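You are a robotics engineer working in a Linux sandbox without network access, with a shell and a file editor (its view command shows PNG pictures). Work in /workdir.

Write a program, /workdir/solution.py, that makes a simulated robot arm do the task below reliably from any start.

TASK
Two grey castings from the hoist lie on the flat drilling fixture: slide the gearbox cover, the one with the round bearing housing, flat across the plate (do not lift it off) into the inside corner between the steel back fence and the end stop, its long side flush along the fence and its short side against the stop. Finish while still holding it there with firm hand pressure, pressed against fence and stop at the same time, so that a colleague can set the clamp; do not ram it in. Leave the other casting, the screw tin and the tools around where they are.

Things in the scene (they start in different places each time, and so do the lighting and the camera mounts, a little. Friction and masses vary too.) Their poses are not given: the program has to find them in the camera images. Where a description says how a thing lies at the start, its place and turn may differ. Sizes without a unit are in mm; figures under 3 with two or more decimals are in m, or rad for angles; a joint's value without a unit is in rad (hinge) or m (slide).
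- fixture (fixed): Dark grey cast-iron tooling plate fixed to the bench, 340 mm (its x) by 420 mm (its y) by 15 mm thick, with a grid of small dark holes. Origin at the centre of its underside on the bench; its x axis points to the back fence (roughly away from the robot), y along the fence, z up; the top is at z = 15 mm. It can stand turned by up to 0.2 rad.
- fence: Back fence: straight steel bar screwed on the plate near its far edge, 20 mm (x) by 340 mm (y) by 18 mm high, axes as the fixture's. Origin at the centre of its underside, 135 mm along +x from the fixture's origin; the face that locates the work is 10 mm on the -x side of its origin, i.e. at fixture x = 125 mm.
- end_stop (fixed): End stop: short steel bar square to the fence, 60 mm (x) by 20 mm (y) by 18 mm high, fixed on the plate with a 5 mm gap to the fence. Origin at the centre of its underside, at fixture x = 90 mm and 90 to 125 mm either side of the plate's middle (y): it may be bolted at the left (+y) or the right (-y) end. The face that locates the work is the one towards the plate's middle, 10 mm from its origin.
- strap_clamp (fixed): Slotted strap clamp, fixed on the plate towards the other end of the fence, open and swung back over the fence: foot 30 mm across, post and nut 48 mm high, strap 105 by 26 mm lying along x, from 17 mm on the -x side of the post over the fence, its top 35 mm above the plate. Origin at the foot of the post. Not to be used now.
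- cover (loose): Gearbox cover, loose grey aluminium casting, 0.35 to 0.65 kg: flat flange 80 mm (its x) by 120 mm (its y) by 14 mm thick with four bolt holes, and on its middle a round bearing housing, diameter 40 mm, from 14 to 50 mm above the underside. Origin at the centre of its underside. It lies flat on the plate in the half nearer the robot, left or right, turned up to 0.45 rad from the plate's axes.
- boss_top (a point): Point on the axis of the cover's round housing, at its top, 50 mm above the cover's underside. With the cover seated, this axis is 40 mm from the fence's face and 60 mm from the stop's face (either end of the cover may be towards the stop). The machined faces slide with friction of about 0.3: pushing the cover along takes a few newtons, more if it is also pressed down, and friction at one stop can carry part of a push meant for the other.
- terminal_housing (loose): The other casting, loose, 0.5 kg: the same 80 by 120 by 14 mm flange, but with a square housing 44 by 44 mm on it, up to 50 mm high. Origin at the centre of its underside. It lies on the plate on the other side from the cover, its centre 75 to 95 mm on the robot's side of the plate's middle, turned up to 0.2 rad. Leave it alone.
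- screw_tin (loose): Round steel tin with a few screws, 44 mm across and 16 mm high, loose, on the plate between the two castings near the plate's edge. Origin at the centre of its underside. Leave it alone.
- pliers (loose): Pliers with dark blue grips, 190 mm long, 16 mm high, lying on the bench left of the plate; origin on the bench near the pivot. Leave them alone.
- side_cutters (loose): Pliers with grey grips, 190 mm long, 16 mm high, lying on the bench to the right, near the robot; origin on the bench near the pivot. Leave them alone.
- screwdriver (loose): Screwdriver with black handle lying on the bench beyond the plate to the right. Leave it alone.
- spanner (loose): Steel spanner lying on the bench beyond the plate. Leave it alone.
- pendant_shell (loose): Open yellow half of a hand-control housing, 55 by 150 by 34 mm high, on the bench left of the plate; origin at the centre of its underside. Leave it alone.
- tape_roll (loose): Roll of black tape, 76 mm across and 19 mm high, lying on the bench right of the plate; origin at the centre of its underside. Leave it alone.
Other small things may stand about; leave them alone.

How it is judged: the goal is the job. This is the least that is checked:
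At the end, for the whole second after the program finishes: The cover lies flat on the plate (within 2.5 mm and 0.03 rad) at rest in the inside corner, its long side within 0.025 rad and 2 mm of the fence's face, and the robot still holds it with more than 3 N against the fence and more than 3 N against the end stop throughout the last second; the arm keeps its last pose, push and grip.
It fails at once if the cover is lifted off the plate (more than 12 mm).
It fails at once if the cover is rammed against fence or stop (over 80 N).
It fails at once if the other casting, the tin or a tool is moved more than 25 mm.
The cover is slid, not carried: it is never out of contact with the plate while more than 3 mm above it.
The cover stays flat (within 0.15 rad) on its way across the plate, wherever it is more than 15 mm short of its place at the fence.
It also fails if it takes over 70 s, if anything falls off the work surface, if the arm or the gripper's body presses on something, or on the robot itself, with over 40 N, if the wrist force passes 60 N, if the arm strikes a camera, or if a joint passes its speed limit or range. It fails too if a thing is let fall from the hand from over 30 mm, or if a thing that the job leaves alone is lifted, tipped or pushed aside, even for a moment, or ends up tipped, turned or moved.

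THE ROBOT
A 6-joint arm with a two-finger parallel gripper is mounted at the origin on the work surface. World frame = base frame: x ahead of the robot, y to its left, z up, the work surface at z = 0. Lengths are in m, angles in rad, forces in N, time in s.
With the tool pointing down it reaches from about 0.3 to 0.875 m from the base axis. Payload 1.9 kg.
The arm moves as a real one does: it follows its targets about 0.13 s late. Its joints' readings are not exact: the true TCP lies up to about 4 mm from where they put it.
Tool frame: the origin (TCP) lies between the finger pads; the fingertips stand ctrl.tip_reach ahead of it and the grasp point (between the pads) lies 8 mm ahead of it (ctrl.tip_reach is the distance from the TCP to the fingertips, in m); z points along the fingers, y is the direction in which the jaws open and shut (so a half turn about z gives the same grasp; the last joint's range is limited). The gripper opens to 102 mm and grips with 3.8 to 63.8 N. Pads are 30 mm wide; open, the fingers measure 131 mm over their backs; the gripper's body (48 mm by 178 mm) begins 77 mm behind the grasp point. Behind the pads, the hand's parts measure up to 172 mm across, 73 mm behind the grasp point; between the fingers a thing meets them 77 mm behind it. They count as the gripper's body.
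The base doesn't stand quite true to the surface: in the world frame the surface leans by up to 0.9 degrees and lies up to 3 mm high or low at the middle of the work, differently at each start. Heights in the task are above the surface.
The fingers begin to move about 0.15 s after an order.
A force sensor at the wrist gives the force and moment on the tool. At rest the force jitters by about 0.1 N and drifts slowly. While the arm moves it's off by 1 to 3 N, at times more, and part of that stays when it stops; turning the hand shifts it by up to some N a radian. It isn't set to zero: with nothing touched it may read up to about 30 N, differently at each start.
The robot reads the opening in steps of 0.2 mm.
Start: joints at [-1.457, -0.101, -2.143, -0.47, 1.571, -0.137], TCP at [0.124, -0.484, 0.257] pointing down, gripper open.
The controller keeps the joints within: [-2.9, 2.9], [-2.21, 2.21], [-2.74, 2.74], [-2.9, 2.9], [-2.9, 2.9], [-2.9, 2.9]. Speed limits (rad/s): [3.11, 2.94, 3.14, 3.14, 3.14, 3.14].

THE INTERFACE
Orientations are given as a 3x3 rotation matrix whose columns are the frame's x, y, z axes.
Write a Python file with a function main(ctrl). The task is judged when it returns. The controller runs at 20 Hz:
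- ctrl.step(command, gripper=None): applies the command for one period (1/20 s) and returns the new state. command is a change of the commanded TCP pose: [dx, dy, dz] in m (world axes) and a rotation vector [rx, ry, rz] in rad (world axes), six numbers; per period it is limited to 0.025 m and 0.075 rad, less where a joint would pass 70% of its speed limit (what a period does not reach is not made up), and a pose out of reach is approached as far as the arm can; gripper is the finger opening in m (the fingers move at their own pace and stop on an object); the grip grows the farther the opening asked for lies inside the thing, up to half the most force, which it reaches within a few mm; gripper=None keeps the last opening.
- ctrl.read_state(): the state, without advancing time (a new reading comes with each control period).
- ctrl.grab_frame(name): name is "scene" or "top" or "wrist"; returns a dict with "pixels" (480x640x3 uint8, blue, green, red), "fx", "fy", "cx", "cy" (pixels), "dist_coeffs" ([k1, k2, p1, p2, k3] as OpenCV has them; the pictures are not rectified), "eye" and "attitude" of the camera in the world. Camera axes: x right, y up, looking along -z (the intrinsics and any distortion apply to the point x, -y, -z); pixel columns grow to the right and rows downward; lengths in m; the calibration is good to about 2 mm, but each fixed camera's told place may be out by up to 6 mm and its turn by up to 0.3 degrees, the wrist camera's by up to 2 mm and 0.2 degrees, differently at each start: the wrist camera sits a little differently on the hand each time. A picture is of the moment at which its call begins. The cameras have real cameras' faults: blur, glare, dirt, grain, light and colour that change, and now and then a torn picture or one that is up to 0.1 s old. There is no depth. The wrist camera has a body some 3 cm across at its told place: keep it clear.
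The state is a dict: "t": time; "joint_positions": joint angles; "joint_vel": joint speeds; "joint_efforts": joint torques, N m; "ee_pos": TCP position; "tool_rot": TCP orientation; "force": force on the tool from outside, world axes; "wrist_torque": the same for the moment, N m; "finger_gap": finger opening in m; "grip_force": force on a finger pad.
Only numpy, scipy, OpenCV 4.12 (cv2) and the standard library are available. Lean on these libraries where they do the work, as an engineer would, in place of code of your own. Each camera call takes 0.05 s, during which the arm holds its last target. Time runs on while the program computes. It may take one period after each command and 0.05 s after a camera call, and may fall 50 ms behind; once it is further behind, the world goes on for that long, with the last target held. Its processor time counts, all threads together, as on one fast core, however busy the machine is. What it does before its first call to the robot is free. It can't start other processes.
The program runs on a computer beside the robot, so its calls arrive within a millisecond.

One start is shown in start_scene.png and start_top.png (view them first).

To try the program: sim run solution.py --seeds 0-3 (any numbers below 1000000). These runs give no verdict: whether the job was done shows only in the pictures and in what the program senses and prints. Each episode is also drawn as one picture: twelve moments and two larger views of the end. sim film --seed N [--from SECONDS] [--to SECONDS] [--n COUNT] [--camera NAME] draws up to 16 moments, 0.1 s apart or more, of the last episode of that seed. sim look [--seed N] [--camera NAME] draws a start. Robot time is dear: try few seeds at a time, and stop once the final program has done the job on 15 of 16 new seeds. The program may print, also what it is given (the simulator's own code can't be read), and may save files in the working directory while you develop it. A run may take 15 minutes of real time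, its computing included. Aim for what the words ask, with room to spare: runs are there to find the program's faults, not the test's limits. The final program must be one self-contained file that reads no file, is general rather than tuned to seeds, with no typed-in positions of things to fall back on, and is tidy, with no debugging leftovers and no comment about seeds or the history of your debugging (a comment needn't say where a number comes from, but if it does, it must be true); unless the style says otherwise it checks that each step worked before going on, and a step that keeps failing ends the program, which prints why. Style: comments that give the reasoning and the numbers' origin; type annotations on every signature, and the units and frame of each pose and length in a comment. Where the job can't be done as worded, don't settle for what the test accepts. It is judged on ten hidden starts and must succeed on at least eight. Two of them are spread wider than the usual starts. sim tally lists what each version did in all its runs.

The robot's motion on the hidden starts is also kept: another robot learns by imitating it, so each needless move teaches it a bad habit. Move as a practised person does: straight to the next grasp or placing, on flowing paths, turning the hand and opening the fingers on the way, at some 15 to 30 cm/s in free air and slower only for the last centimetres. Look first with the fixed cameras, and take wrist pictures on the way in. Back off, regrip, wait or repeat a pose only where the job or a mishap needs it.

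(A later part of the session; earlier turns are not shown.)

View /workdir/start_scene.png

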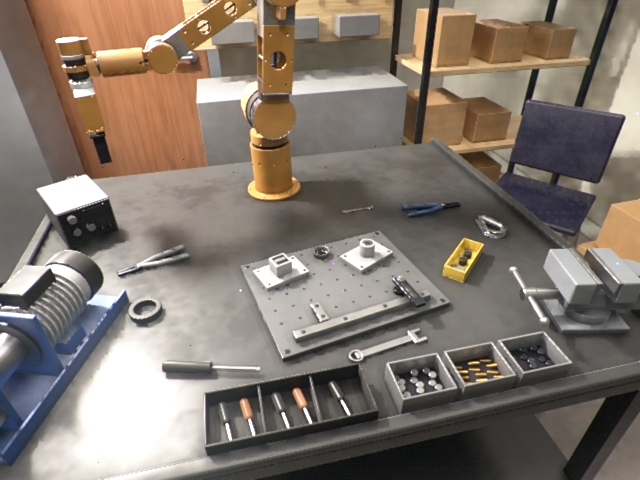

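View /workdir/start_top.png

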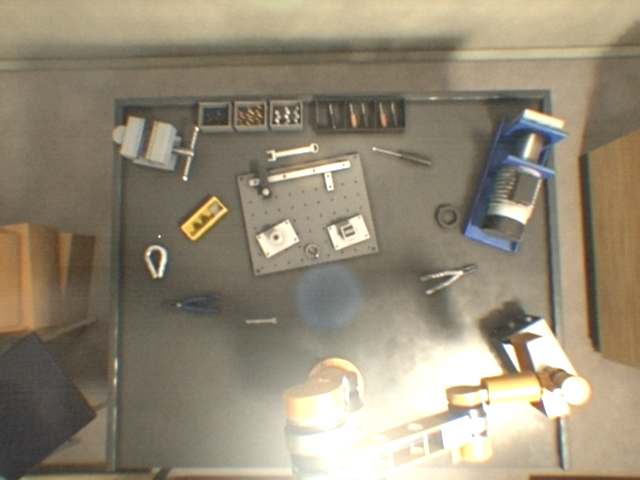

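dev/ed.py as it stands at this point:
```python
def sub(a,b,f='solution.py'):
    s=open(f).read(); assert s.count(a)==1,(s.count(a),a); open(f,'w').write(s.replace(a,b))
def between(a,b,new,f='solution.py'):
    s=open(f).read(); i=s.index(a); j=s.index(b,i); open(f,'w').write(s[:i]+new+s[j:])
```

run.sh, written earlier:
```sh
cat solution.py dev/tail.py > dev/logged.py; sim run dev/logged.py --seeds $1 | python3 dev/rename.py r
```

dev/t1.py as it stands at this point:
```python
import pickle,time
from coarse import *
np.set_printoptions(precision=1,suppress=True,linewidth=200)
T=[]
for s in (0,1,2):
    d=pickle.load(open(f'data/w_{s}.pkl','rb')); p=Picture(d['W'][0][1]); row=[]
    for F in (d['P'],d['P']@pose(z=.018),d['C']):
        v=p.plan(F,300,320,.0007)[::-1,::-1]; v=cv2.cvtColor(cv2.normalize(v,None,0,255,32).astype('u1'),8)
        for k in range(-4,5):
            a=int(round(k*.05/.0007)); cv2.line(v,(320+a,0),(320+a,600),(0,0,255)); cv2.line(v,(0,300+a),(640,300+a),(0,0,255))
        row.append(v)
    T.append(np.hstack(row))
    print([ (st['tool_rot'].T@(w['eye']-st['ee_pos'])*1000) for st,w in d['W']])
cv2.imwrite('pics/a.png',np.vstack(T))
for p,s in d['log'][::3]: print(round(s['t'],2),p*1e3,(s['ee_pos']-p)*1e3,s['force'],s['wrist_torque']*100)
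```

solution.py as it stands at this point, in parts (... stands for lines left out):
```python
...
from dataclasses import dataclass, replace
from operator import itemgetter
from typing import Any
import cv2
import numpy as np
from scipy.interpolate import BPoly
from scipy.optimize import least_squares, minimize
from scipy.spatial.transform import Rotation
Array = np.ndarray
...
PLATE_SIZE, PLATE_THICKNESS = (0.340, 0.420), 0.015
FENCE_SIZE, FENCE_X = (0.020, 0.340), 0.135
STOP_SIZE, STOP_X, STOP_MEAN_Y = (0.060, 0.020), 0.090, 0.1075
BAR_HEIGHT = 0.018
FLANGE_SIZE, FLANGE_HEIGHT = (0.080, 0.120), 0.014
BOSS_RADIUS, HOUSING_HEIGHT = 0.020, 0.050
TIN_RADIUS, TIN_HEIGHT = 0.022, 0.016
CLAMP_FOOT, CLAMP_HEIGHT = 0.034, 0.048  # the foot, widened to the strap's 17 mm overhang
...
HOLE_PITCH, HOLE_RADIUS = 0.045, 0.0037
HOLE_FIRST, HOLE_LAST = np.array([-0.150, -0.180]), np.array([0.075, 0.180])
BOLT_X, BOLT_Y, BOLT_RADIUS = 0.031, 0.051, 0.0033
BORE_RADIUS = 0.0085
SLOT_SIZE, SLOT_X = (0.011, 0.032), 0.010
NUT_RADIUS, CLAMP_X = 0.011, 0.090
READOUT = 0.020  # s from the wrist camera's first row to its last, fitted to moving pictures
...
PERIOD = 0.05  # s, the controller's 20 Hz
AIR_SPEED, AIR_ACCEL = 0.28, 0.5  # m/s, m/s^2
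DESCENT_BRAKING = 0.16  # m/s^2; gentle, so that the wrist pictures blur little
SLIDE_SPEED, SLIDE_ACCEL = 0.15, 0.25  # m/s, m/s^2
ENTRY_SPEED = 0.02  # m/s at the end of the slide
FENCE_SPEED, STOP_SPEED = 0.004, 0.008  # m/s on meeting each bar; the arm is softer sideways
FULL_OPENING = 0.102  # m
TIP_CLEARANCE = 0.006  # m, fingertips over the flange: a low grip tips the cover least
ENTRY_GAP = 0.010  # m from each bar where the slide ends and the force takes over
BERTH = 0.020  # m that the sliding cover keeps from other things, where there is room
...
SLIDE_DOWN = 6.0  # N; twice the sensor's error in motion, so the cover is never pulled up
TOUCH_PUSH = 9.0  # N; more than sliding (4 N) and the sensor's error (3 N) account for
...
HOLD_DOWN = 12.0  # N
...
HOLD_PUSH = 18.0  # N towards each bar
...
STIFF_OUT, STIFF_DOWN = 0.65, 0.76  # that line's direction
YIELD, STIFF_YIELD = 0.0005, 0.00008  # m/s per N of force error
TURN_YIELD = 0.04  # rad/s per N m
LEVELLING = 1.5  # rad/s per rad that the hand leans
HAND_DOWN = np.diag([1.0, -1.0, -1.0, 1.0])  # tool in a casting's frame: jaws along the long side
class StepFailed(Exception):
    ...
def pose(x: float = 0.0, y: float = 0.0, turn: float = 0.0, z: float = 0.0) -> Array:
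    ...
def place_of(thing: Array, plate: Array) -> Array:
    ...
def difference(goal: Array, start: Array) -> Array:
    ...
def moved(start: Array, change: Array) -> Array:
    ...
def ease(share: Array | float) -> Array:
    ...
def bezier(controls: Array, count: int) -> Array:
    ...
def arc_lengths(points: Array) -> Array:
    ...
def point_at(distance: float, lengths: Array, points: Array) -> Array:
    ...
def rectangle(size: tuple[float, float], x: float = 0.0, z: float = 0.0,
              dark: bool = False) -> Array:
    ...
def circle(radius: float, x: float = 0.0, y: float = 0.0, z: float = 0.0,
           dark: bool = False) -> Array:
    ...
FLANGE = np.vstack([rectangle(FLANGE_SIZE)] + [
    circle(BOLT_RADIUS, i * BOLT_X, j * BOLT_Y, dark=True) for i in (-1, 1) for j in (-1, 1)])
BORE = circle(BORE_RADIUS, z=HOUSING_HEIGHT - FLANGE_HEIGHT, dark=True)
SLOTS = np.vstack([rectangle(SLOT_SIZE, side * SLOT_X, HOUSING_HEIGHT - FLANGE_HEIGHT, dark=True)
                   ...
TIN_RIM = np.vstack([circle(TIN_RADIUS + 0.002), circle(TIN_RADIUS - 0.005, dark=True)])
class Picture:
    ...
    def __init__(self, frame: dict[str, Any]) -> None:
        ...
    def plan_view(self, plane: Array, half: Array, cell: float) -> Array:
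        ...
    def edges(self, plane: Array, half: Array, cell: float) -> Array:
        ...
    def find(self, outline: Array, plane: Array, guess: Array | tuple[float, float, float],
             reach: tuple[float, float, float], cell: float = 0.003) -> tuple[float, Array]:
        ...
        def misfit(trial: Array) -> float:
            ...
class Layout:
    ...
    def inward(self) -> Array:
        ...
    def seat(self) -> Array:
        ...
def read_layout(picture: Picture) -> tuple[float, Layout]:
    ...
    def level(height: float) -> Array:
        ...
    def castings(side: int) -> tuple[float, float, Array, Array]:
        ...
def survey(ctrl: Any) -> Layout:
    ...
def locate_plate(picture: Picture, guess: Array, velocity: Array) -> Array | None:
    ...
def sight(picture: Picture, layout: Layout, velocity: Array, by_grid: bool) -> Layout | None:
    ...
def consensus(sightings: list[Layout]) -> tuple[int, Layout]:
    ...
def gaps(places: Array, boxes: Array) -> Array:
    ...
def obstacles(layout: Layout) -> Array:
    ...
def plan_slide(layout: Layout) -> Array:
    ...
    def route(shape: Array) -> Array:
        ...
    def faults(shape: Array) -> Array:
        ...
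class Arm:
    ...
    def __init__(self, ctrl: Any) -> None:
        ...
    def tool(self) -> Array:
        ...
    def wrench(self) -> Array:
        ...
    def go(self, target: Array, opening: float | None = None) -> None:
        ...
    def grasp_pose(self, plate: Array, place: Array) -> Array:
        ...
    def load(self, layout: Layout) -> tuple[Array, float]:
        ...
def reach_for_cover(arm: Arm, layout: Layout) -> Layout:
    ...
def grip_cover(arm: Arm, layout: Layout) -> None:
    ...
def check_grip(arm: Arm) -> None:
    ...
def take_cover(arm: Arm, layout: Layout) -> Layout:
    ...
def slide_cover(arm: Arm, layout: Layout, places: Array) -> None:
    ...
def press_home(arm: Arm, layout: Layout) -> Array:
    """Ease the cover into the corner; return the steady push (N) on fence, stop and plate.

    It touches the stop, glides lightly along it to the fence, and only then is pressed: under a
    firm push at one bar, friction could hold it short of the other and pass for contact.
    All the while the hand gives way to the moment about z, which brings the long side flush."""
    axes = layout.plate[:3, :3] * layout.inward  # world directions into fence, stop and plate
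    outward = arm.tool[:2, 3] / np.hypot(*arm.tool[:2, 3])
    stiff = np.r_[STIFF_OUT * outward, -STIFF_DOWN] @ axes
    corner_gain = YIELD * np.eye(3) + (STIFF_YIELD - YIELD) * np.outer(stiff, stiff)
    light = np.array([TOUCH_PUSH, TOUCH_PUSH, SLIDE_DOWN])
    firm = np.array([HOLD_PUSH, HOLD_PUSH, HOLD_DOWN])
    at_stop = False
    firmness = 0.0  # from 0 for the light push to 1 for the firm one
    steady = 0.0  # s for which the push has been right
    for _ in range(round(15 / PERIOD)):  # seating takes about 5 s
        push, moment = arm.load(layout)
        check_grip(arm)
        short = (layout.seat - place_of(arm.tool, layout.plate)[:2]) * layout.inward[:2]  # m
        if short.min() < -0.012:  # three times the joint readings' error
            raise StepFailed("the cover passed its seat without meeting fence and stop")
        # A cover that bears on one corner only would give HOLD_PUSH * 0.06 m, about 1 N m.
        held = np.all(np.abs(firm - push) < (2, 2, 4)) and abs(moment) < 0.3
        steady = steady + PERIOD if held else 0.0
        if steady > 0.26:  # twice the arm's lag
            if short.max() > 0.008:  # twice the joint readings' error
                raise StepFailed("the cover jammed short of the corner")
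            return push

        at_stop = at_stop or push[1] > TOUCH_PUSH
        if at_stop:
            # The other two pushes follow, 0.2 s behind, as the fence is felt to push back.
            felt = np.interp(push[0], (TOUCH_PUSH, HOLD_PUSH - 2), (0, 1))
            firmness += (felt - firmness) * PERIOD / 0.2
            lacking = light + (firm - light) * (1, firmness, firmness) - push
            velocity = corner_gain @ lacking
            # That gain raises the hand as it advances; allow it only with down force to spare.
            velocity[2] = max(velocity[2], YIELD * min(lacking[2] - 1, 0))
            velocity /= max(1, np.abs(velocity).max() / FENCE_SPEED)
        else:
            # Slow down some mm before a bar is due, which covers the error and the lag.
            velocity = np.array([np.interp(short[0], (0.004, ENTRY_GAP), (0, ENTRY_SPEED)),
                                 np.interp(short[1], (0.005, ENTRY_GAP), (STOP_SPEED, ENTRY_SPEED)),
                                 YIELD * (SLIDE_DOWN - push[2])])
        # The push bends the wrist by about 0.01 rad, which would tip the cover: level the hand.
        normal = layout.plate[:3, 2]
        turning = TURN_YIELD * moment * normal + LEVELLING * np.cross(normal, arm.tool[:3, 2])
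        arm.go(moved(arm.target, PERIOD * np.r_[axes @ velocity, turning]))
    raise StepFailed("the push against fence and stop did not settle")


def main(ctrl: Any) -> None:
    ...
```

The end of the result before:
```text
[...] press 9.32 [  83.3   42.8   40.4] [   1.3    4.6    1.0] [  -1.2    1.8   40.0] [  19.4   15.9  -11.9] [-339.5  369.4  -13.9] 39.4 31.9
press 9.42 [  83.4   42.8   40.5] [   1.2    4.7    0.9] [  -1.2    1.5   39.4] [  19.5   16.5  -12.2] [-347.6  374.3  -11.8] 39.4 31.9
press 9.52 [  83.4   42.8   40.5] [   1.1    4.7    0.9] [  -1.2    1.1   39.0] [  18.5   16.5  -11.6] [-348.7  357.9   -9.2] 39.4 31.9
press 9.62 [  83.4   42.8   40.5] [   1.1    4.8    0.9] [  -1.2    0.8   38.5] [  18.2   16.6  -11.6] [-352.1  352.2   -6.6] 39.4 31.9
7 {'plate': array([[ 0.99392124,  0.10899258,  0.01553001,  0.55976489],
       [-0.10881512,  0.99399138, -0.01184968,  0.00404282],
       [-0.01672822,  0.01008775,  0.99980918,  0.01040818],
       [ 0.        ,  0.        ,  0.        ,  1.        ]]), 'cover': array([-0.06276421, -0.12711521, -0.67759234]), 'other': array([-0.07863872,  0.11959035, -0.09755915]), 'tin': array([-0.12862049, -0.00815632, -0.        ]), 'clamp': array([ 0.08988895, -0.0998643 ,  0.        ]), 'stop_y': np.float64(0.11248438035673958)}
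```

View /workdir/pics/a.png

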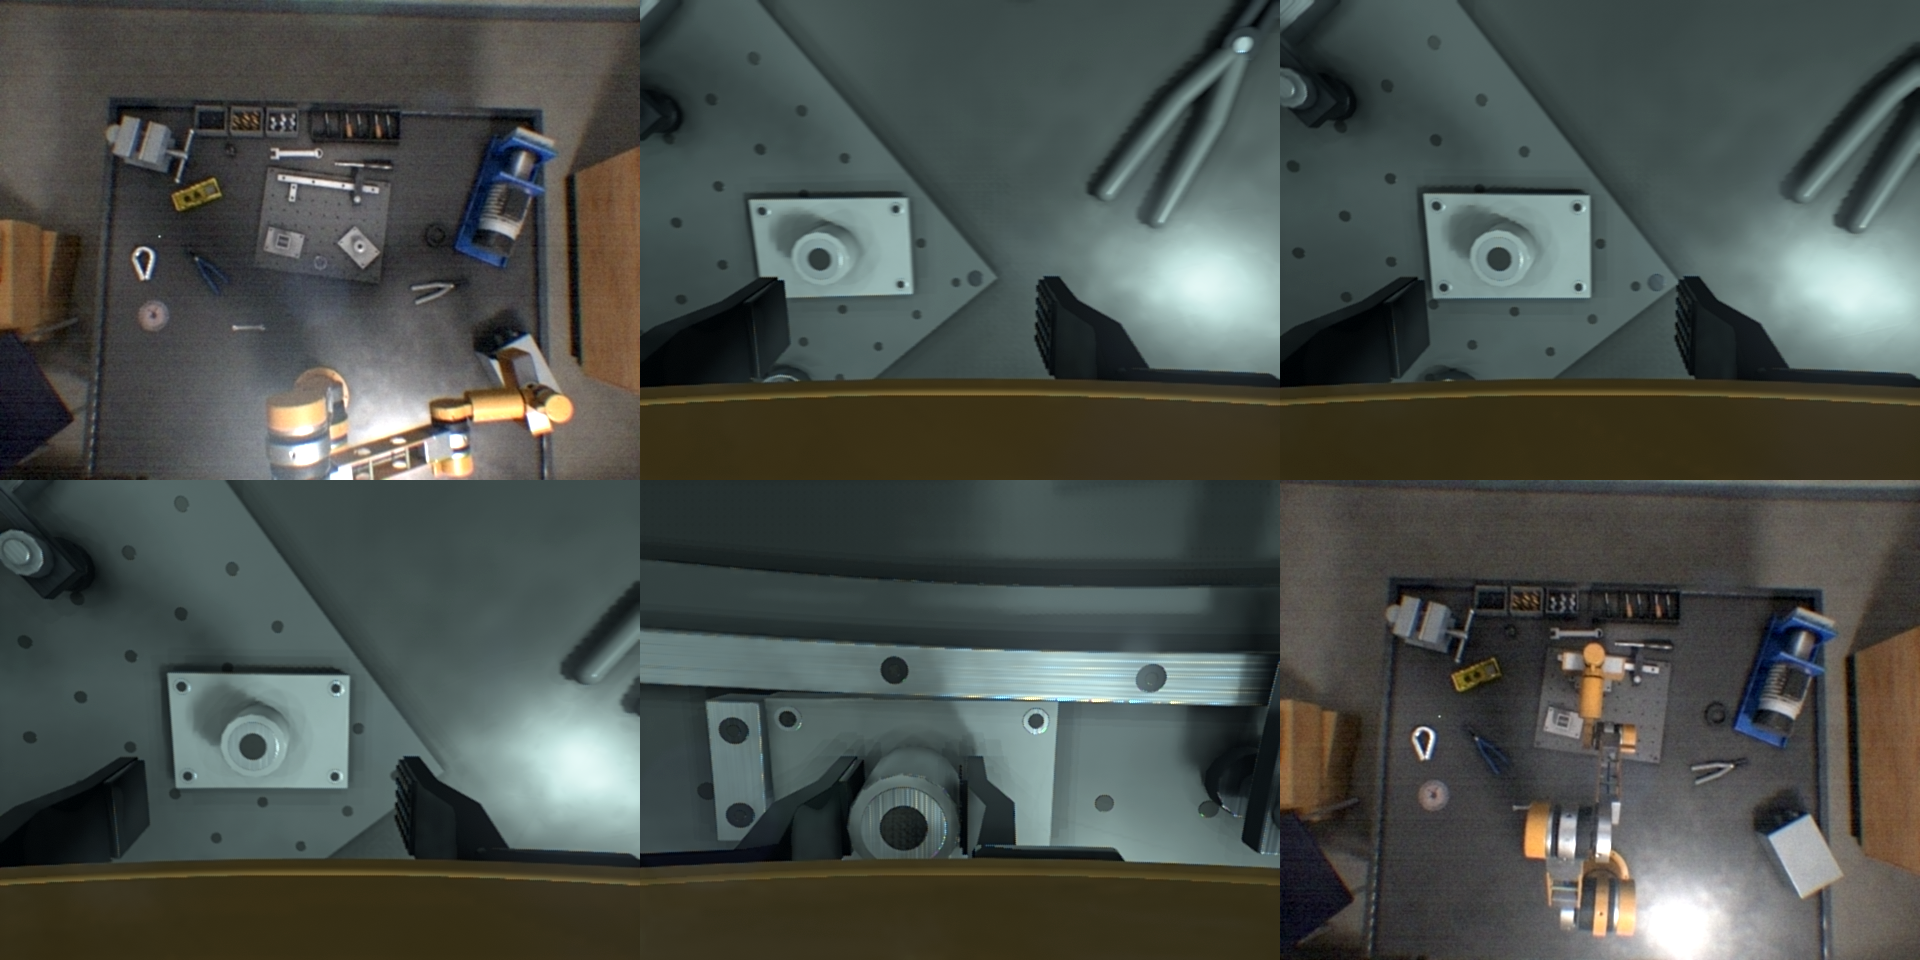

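```bash
cd /workdir; cat > dev/e9.py <<'E'
from ed import *
sub("All the while the hand gives way to the moment about z, which brings the long side flush.","At the fence the hand gives way to the moment about z, which brings the long side flush.")
sub('''    at_stop = False
''','''    at_stop = False
    free_moments: list[float] = []  # N m about z, read before the stop is met
''')
sub('''        short = (layout.seat - place_of(arm.tool, layout.plate)[:2]) * layout.inward[:2]  # m
''','''        # Turning the hand can shift the moment's reading by 0.6 N m. A cover that glides
        # straight takes no moment, so these readings are the new zero.
        if not at_stop:
            free_moments.append(moment)
        moment -= np.median(free_moments)
        place = place_of(arm.tool, layout.plate)
        short = (layout.seat - place[:2]) * layout.inward[:2]  # m
''')
sub('''            return push
''','''            if abs(place[2]) > 0.02:  # rad; twice what a flush cover has been seen to give
                raise StepFailed("the cover sits askew in the corner")
            return push
''')
sub('''        turning = TURN_YIELD * moment * normal + LEVELLING * np.cross(normal, arm.tool[:3, 2])
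''','''        turning = (LEVELLING * np.cross(normal, arm.tool[:3, 2])
                   + firmness * TURN_YIELD * moment * normal)
''')
E
python3 dev/e9.py; awk 'length>100' solution.py; sh dev/run.sh 2011,10,17 | grep -v -e drawn -e printed; python3 dev/chk.py 2011 10 17
```

```text
seed 2011: ran (12.67 s, 0.17 s of it while the program computed)
  peaks (forces smoothed over 0.04 s; joint_speed as a share of its limit): {'wrist_N': 28.19, 'joint_speed': 0.24}
    S True [-3.  2. -5. 13. 15. -3.]; S True [-3.  1. -5. 14. 17. -3.]; S True [-3.  1. -5.  9. 15. -3.]; Holding the cover: 19 N towards the fence, 17 N towards the stop, 12 N down.
    T 10.2167
    after 1s [19.6 16.8 11.9] 0.637 seat [85.  42.5] tool [85.1 43.7  1.4]
seed 10: ran (13.05 s, 0.15 s of it while the program computed)
  peaks (forces smoothed over 0.04 s; joint_speed as a share of its limit): {'wrist_N': 30.58, 'joint_speed': 0.36}
    S True [-3.  1. -3. 17.  8.  5.]; S True [-3.  0. -3. 14. 11.  1.]; S True [-3. -0. -3. 12. 14. -1.]; Holding the cover: 19 N towards the fence, 17 N towards the stop, 12 N down.
    T 10.6
    after 1s [18.5 17.1 11.5] -0.586 seat [85.  36.5] tool [86.5 35.3  2.6]
seed 17: ran (14.27 s, 0.17 s of it while the program computed)
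  peaks (forces smoothed over 0.04 s; joint_speed as a share of its limit): {'wrist_N': 29.82, 'joint_speed': 0.29}
    S True [ 5. -9. -1. 13.  2. -4.]; S True [ 5. -9. -1. 11.  5. -5.]; S True [ 5. -9. -1. 12.  5. -5.]; Holding the cover: 17 N towards the fence, 17 N towards the stop, 10 N down.
    T 11.825
    after 1s [17.7 17.4 10.2] 0.25 seat [85. 42.] tool [86.1 45.5  0. ]
3 run
2011 sc 1.2 0.9 1.1 gap fence 0.5 stop 0.6 mm, turn 3 mrad minF [19.3 16.5 11.8] min down 4.4 dz slide 0.5 press 0.0 drag 3.8 seat 4.5s pics 4 T 10.2
10 sc 1.4 0.8 1.1 gap fence 0.3 stop 0.1 mm, turn -3 mrad minF [18.3 16.9 11.2] min down 3.0 dz slide -1.1 press -0.1 drag 3.1 seat 4.9s pics 4 T 10.6
17 sc 1.1 0.9 1.1 gap fence 0.7 stop 0.5 mm, turn -1 mrad minF [17.5 17.2 10.2] min down 4.4 dz slide 0.9 press 0.1 drag 2.9 seat 5.3s pics 4 T 11.8
```

```bash
cd /workdir; sim run solution.py --seeds 3000-3015 | grep -v -e printed -e drawn | sed 's/peaks (.*limit)//'; python3 -c "
import cv2,glob,numpy as np
I=[cv2.imread(glob.glob(f'pics/film_*_{s}.png')[0]) for s in range(3000,3016)]
T=[cv2.putText(i[800:1030,:600].copy(),str(3000+k),(5,20),0,.7,(0,0,255),2) for k,i in enumerate(I)]+[np.zeros((230,600,3),'u1')]*2
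cv2.imwrite('pics/a.png',np.vstack([np.hstack(T[i:i+3]) for i in range(0,18,3)]))"; sim tally | tail -1; grep -n -i -e dbg -e seed -e 'open(' solution.py
```

View /workdir/pics/a.png

```text
seed 3000: ran (11.07 s, 0.17 s of it while the program computed)
  : {'wrist_N': 29.5, 'joint_speed': 0.42}
    Holding the cover: 19 N towards the fence, 16 N towards the stop, 13 N down.
seed 3001: ran (11.56 s, 0.16 s of it while the program computed)
  : {'wrist_N': 34.75, 'joint_speed': 0.36}
    Holding the cover: 19 N towards the fence, 17 N towards the stop, 14 N down.
seed 3002: ran (12.37 s, 0.17 s of it while the program computed)
  : {'wrist_N': 33.23, 'joint_speed': 0.3}
    Holding the cover: 18 N towards the fence, 17 N towards the stop, 14 N down.
seed 3003: ran (12.43 s, 0.18 s of it while the program computed)
  : {'wrist_N': 29.08, 'joint_speed': 0.42}
    Holding the cover: 18 N towards the fence, 18 N towards the stop, 10 N down.
seed 3004: ran (11.82 s, 0.17 s of it while the program computed)
  : {'wrist_N': 29.58, 'joint_speed': 0.24}
    Holding the cover: 19 N towards the fence, 17 N towards the stop, 13 N down.
seed 3005: ran (11.93 s, 0.38 s of it while the program computed)
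  : {'wrist_N': 30.56, 'joint_speed': 0.23}
    Holding the cover: 19 N towards the fence, 17 N towards the stop, 11 N down.
seed 3006: ran (10.81 s, 0.16 s of it while the program computed)
  : {'wrist_N': 32.51, 'joint_speed': 0.3}
    Holding the cover: 19 N towards the fence, 17 N towards the stop, 13 N down.
seed 3007: ran (12.03 s, 0.33 s of it while the program computed)
  : {'wrist_N': 30.51, 'joint_speed': 0.25}
    Holding the cover: 18 N towards the fence, 17 N towards the stop, 11 N down.
seed 3008: ran (11.39 s, 0.14 s of it while the program computed)
  : {'wrist_N': 35.13, 'joint_speed': 0.23}
    Holding the cover: 19 N towards the fence, 17 N towards the stop, 14 N down.
seed 3009: ran (11.26 s, 0.16 s of it while the program computed)
  : {'wrist_N': 28.3, 'joint_speed': 0.37}
    Holding the cover: 18 N towards the fence, 17 N towards the stop, 11 N down.
seed 3010: ran (11.84 s, 0.14 s of it while the program computed)
  : {'wrist_N': 30.36, 'joint_speed': 0.25}
    Holding the cover: 17 N towards the fence, 17 N towards the stop, 11 N down.
seed 3011: ran (11.57 s, 0.17 s of it while the program computed)
  : {'wrist_N': 32.08, 'joint_speed': 0.3}
    Holding the cover: 17 N towards the fence, 17 N towards the stop, 11 N down.
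seed 3012: ran (12.03 s, 0.13 s of it while the program computed)
  : {'wrist_N': 30.42, 'joint_speed': 0.23}
    Holding the cover: 18 N towards the fence, 18 N towards the stop, 10 N down.
seed 3013: ran (11.35 s, 0.15 s of it while the program computed)
  : {'wrist_N': 31.01, 'joint_speed': 0.22}
    Holding the cover: 18 N towards the fence, 17 N towards the stop, 12 N down.
seed 3014: ran (11.25 s, 0.2 s of it while the program computed)
  : {'wrist_N': 30.04, 'joint_speed': 0.33}
    Holding the cover: 17 N towards the fence, 19 N towards the stop, 9 N down.
seed 3015: ran (12.06 s, 0.16 s of it while the program computed)
  : {'wrist_N': 31.29, 'joint_speed': 0.27}
    Holding the cover: 18 N towards the fence, 16 N towards the stop, 14 N down.
16 run
version 16, solution.py as it stands: 16 runs, on seeds 3000-3015; peak wrist force 35 N, highest fall 0 mm, largest shift of a thing to be left alone 0 mm
```

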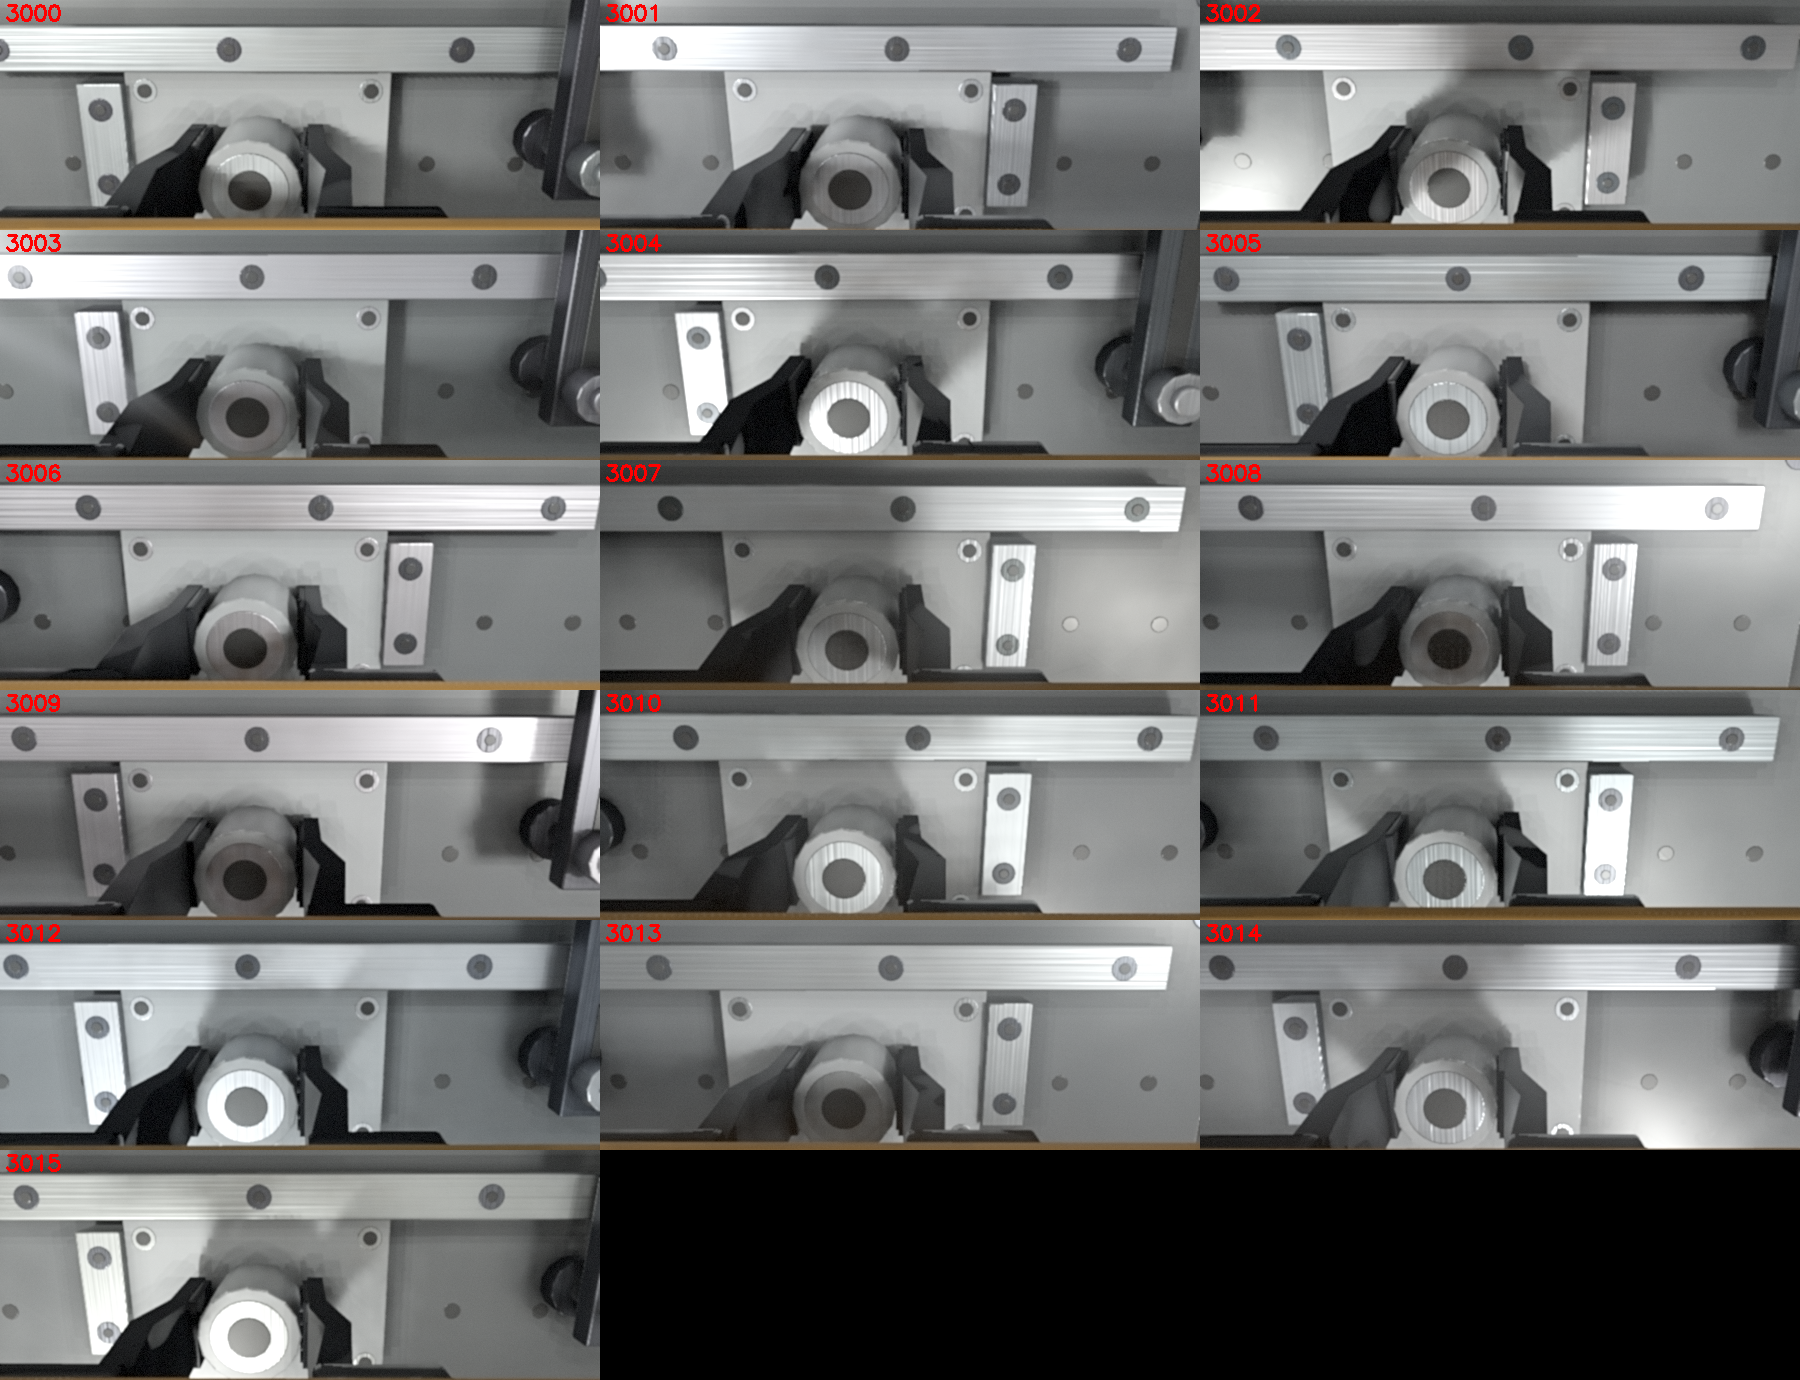

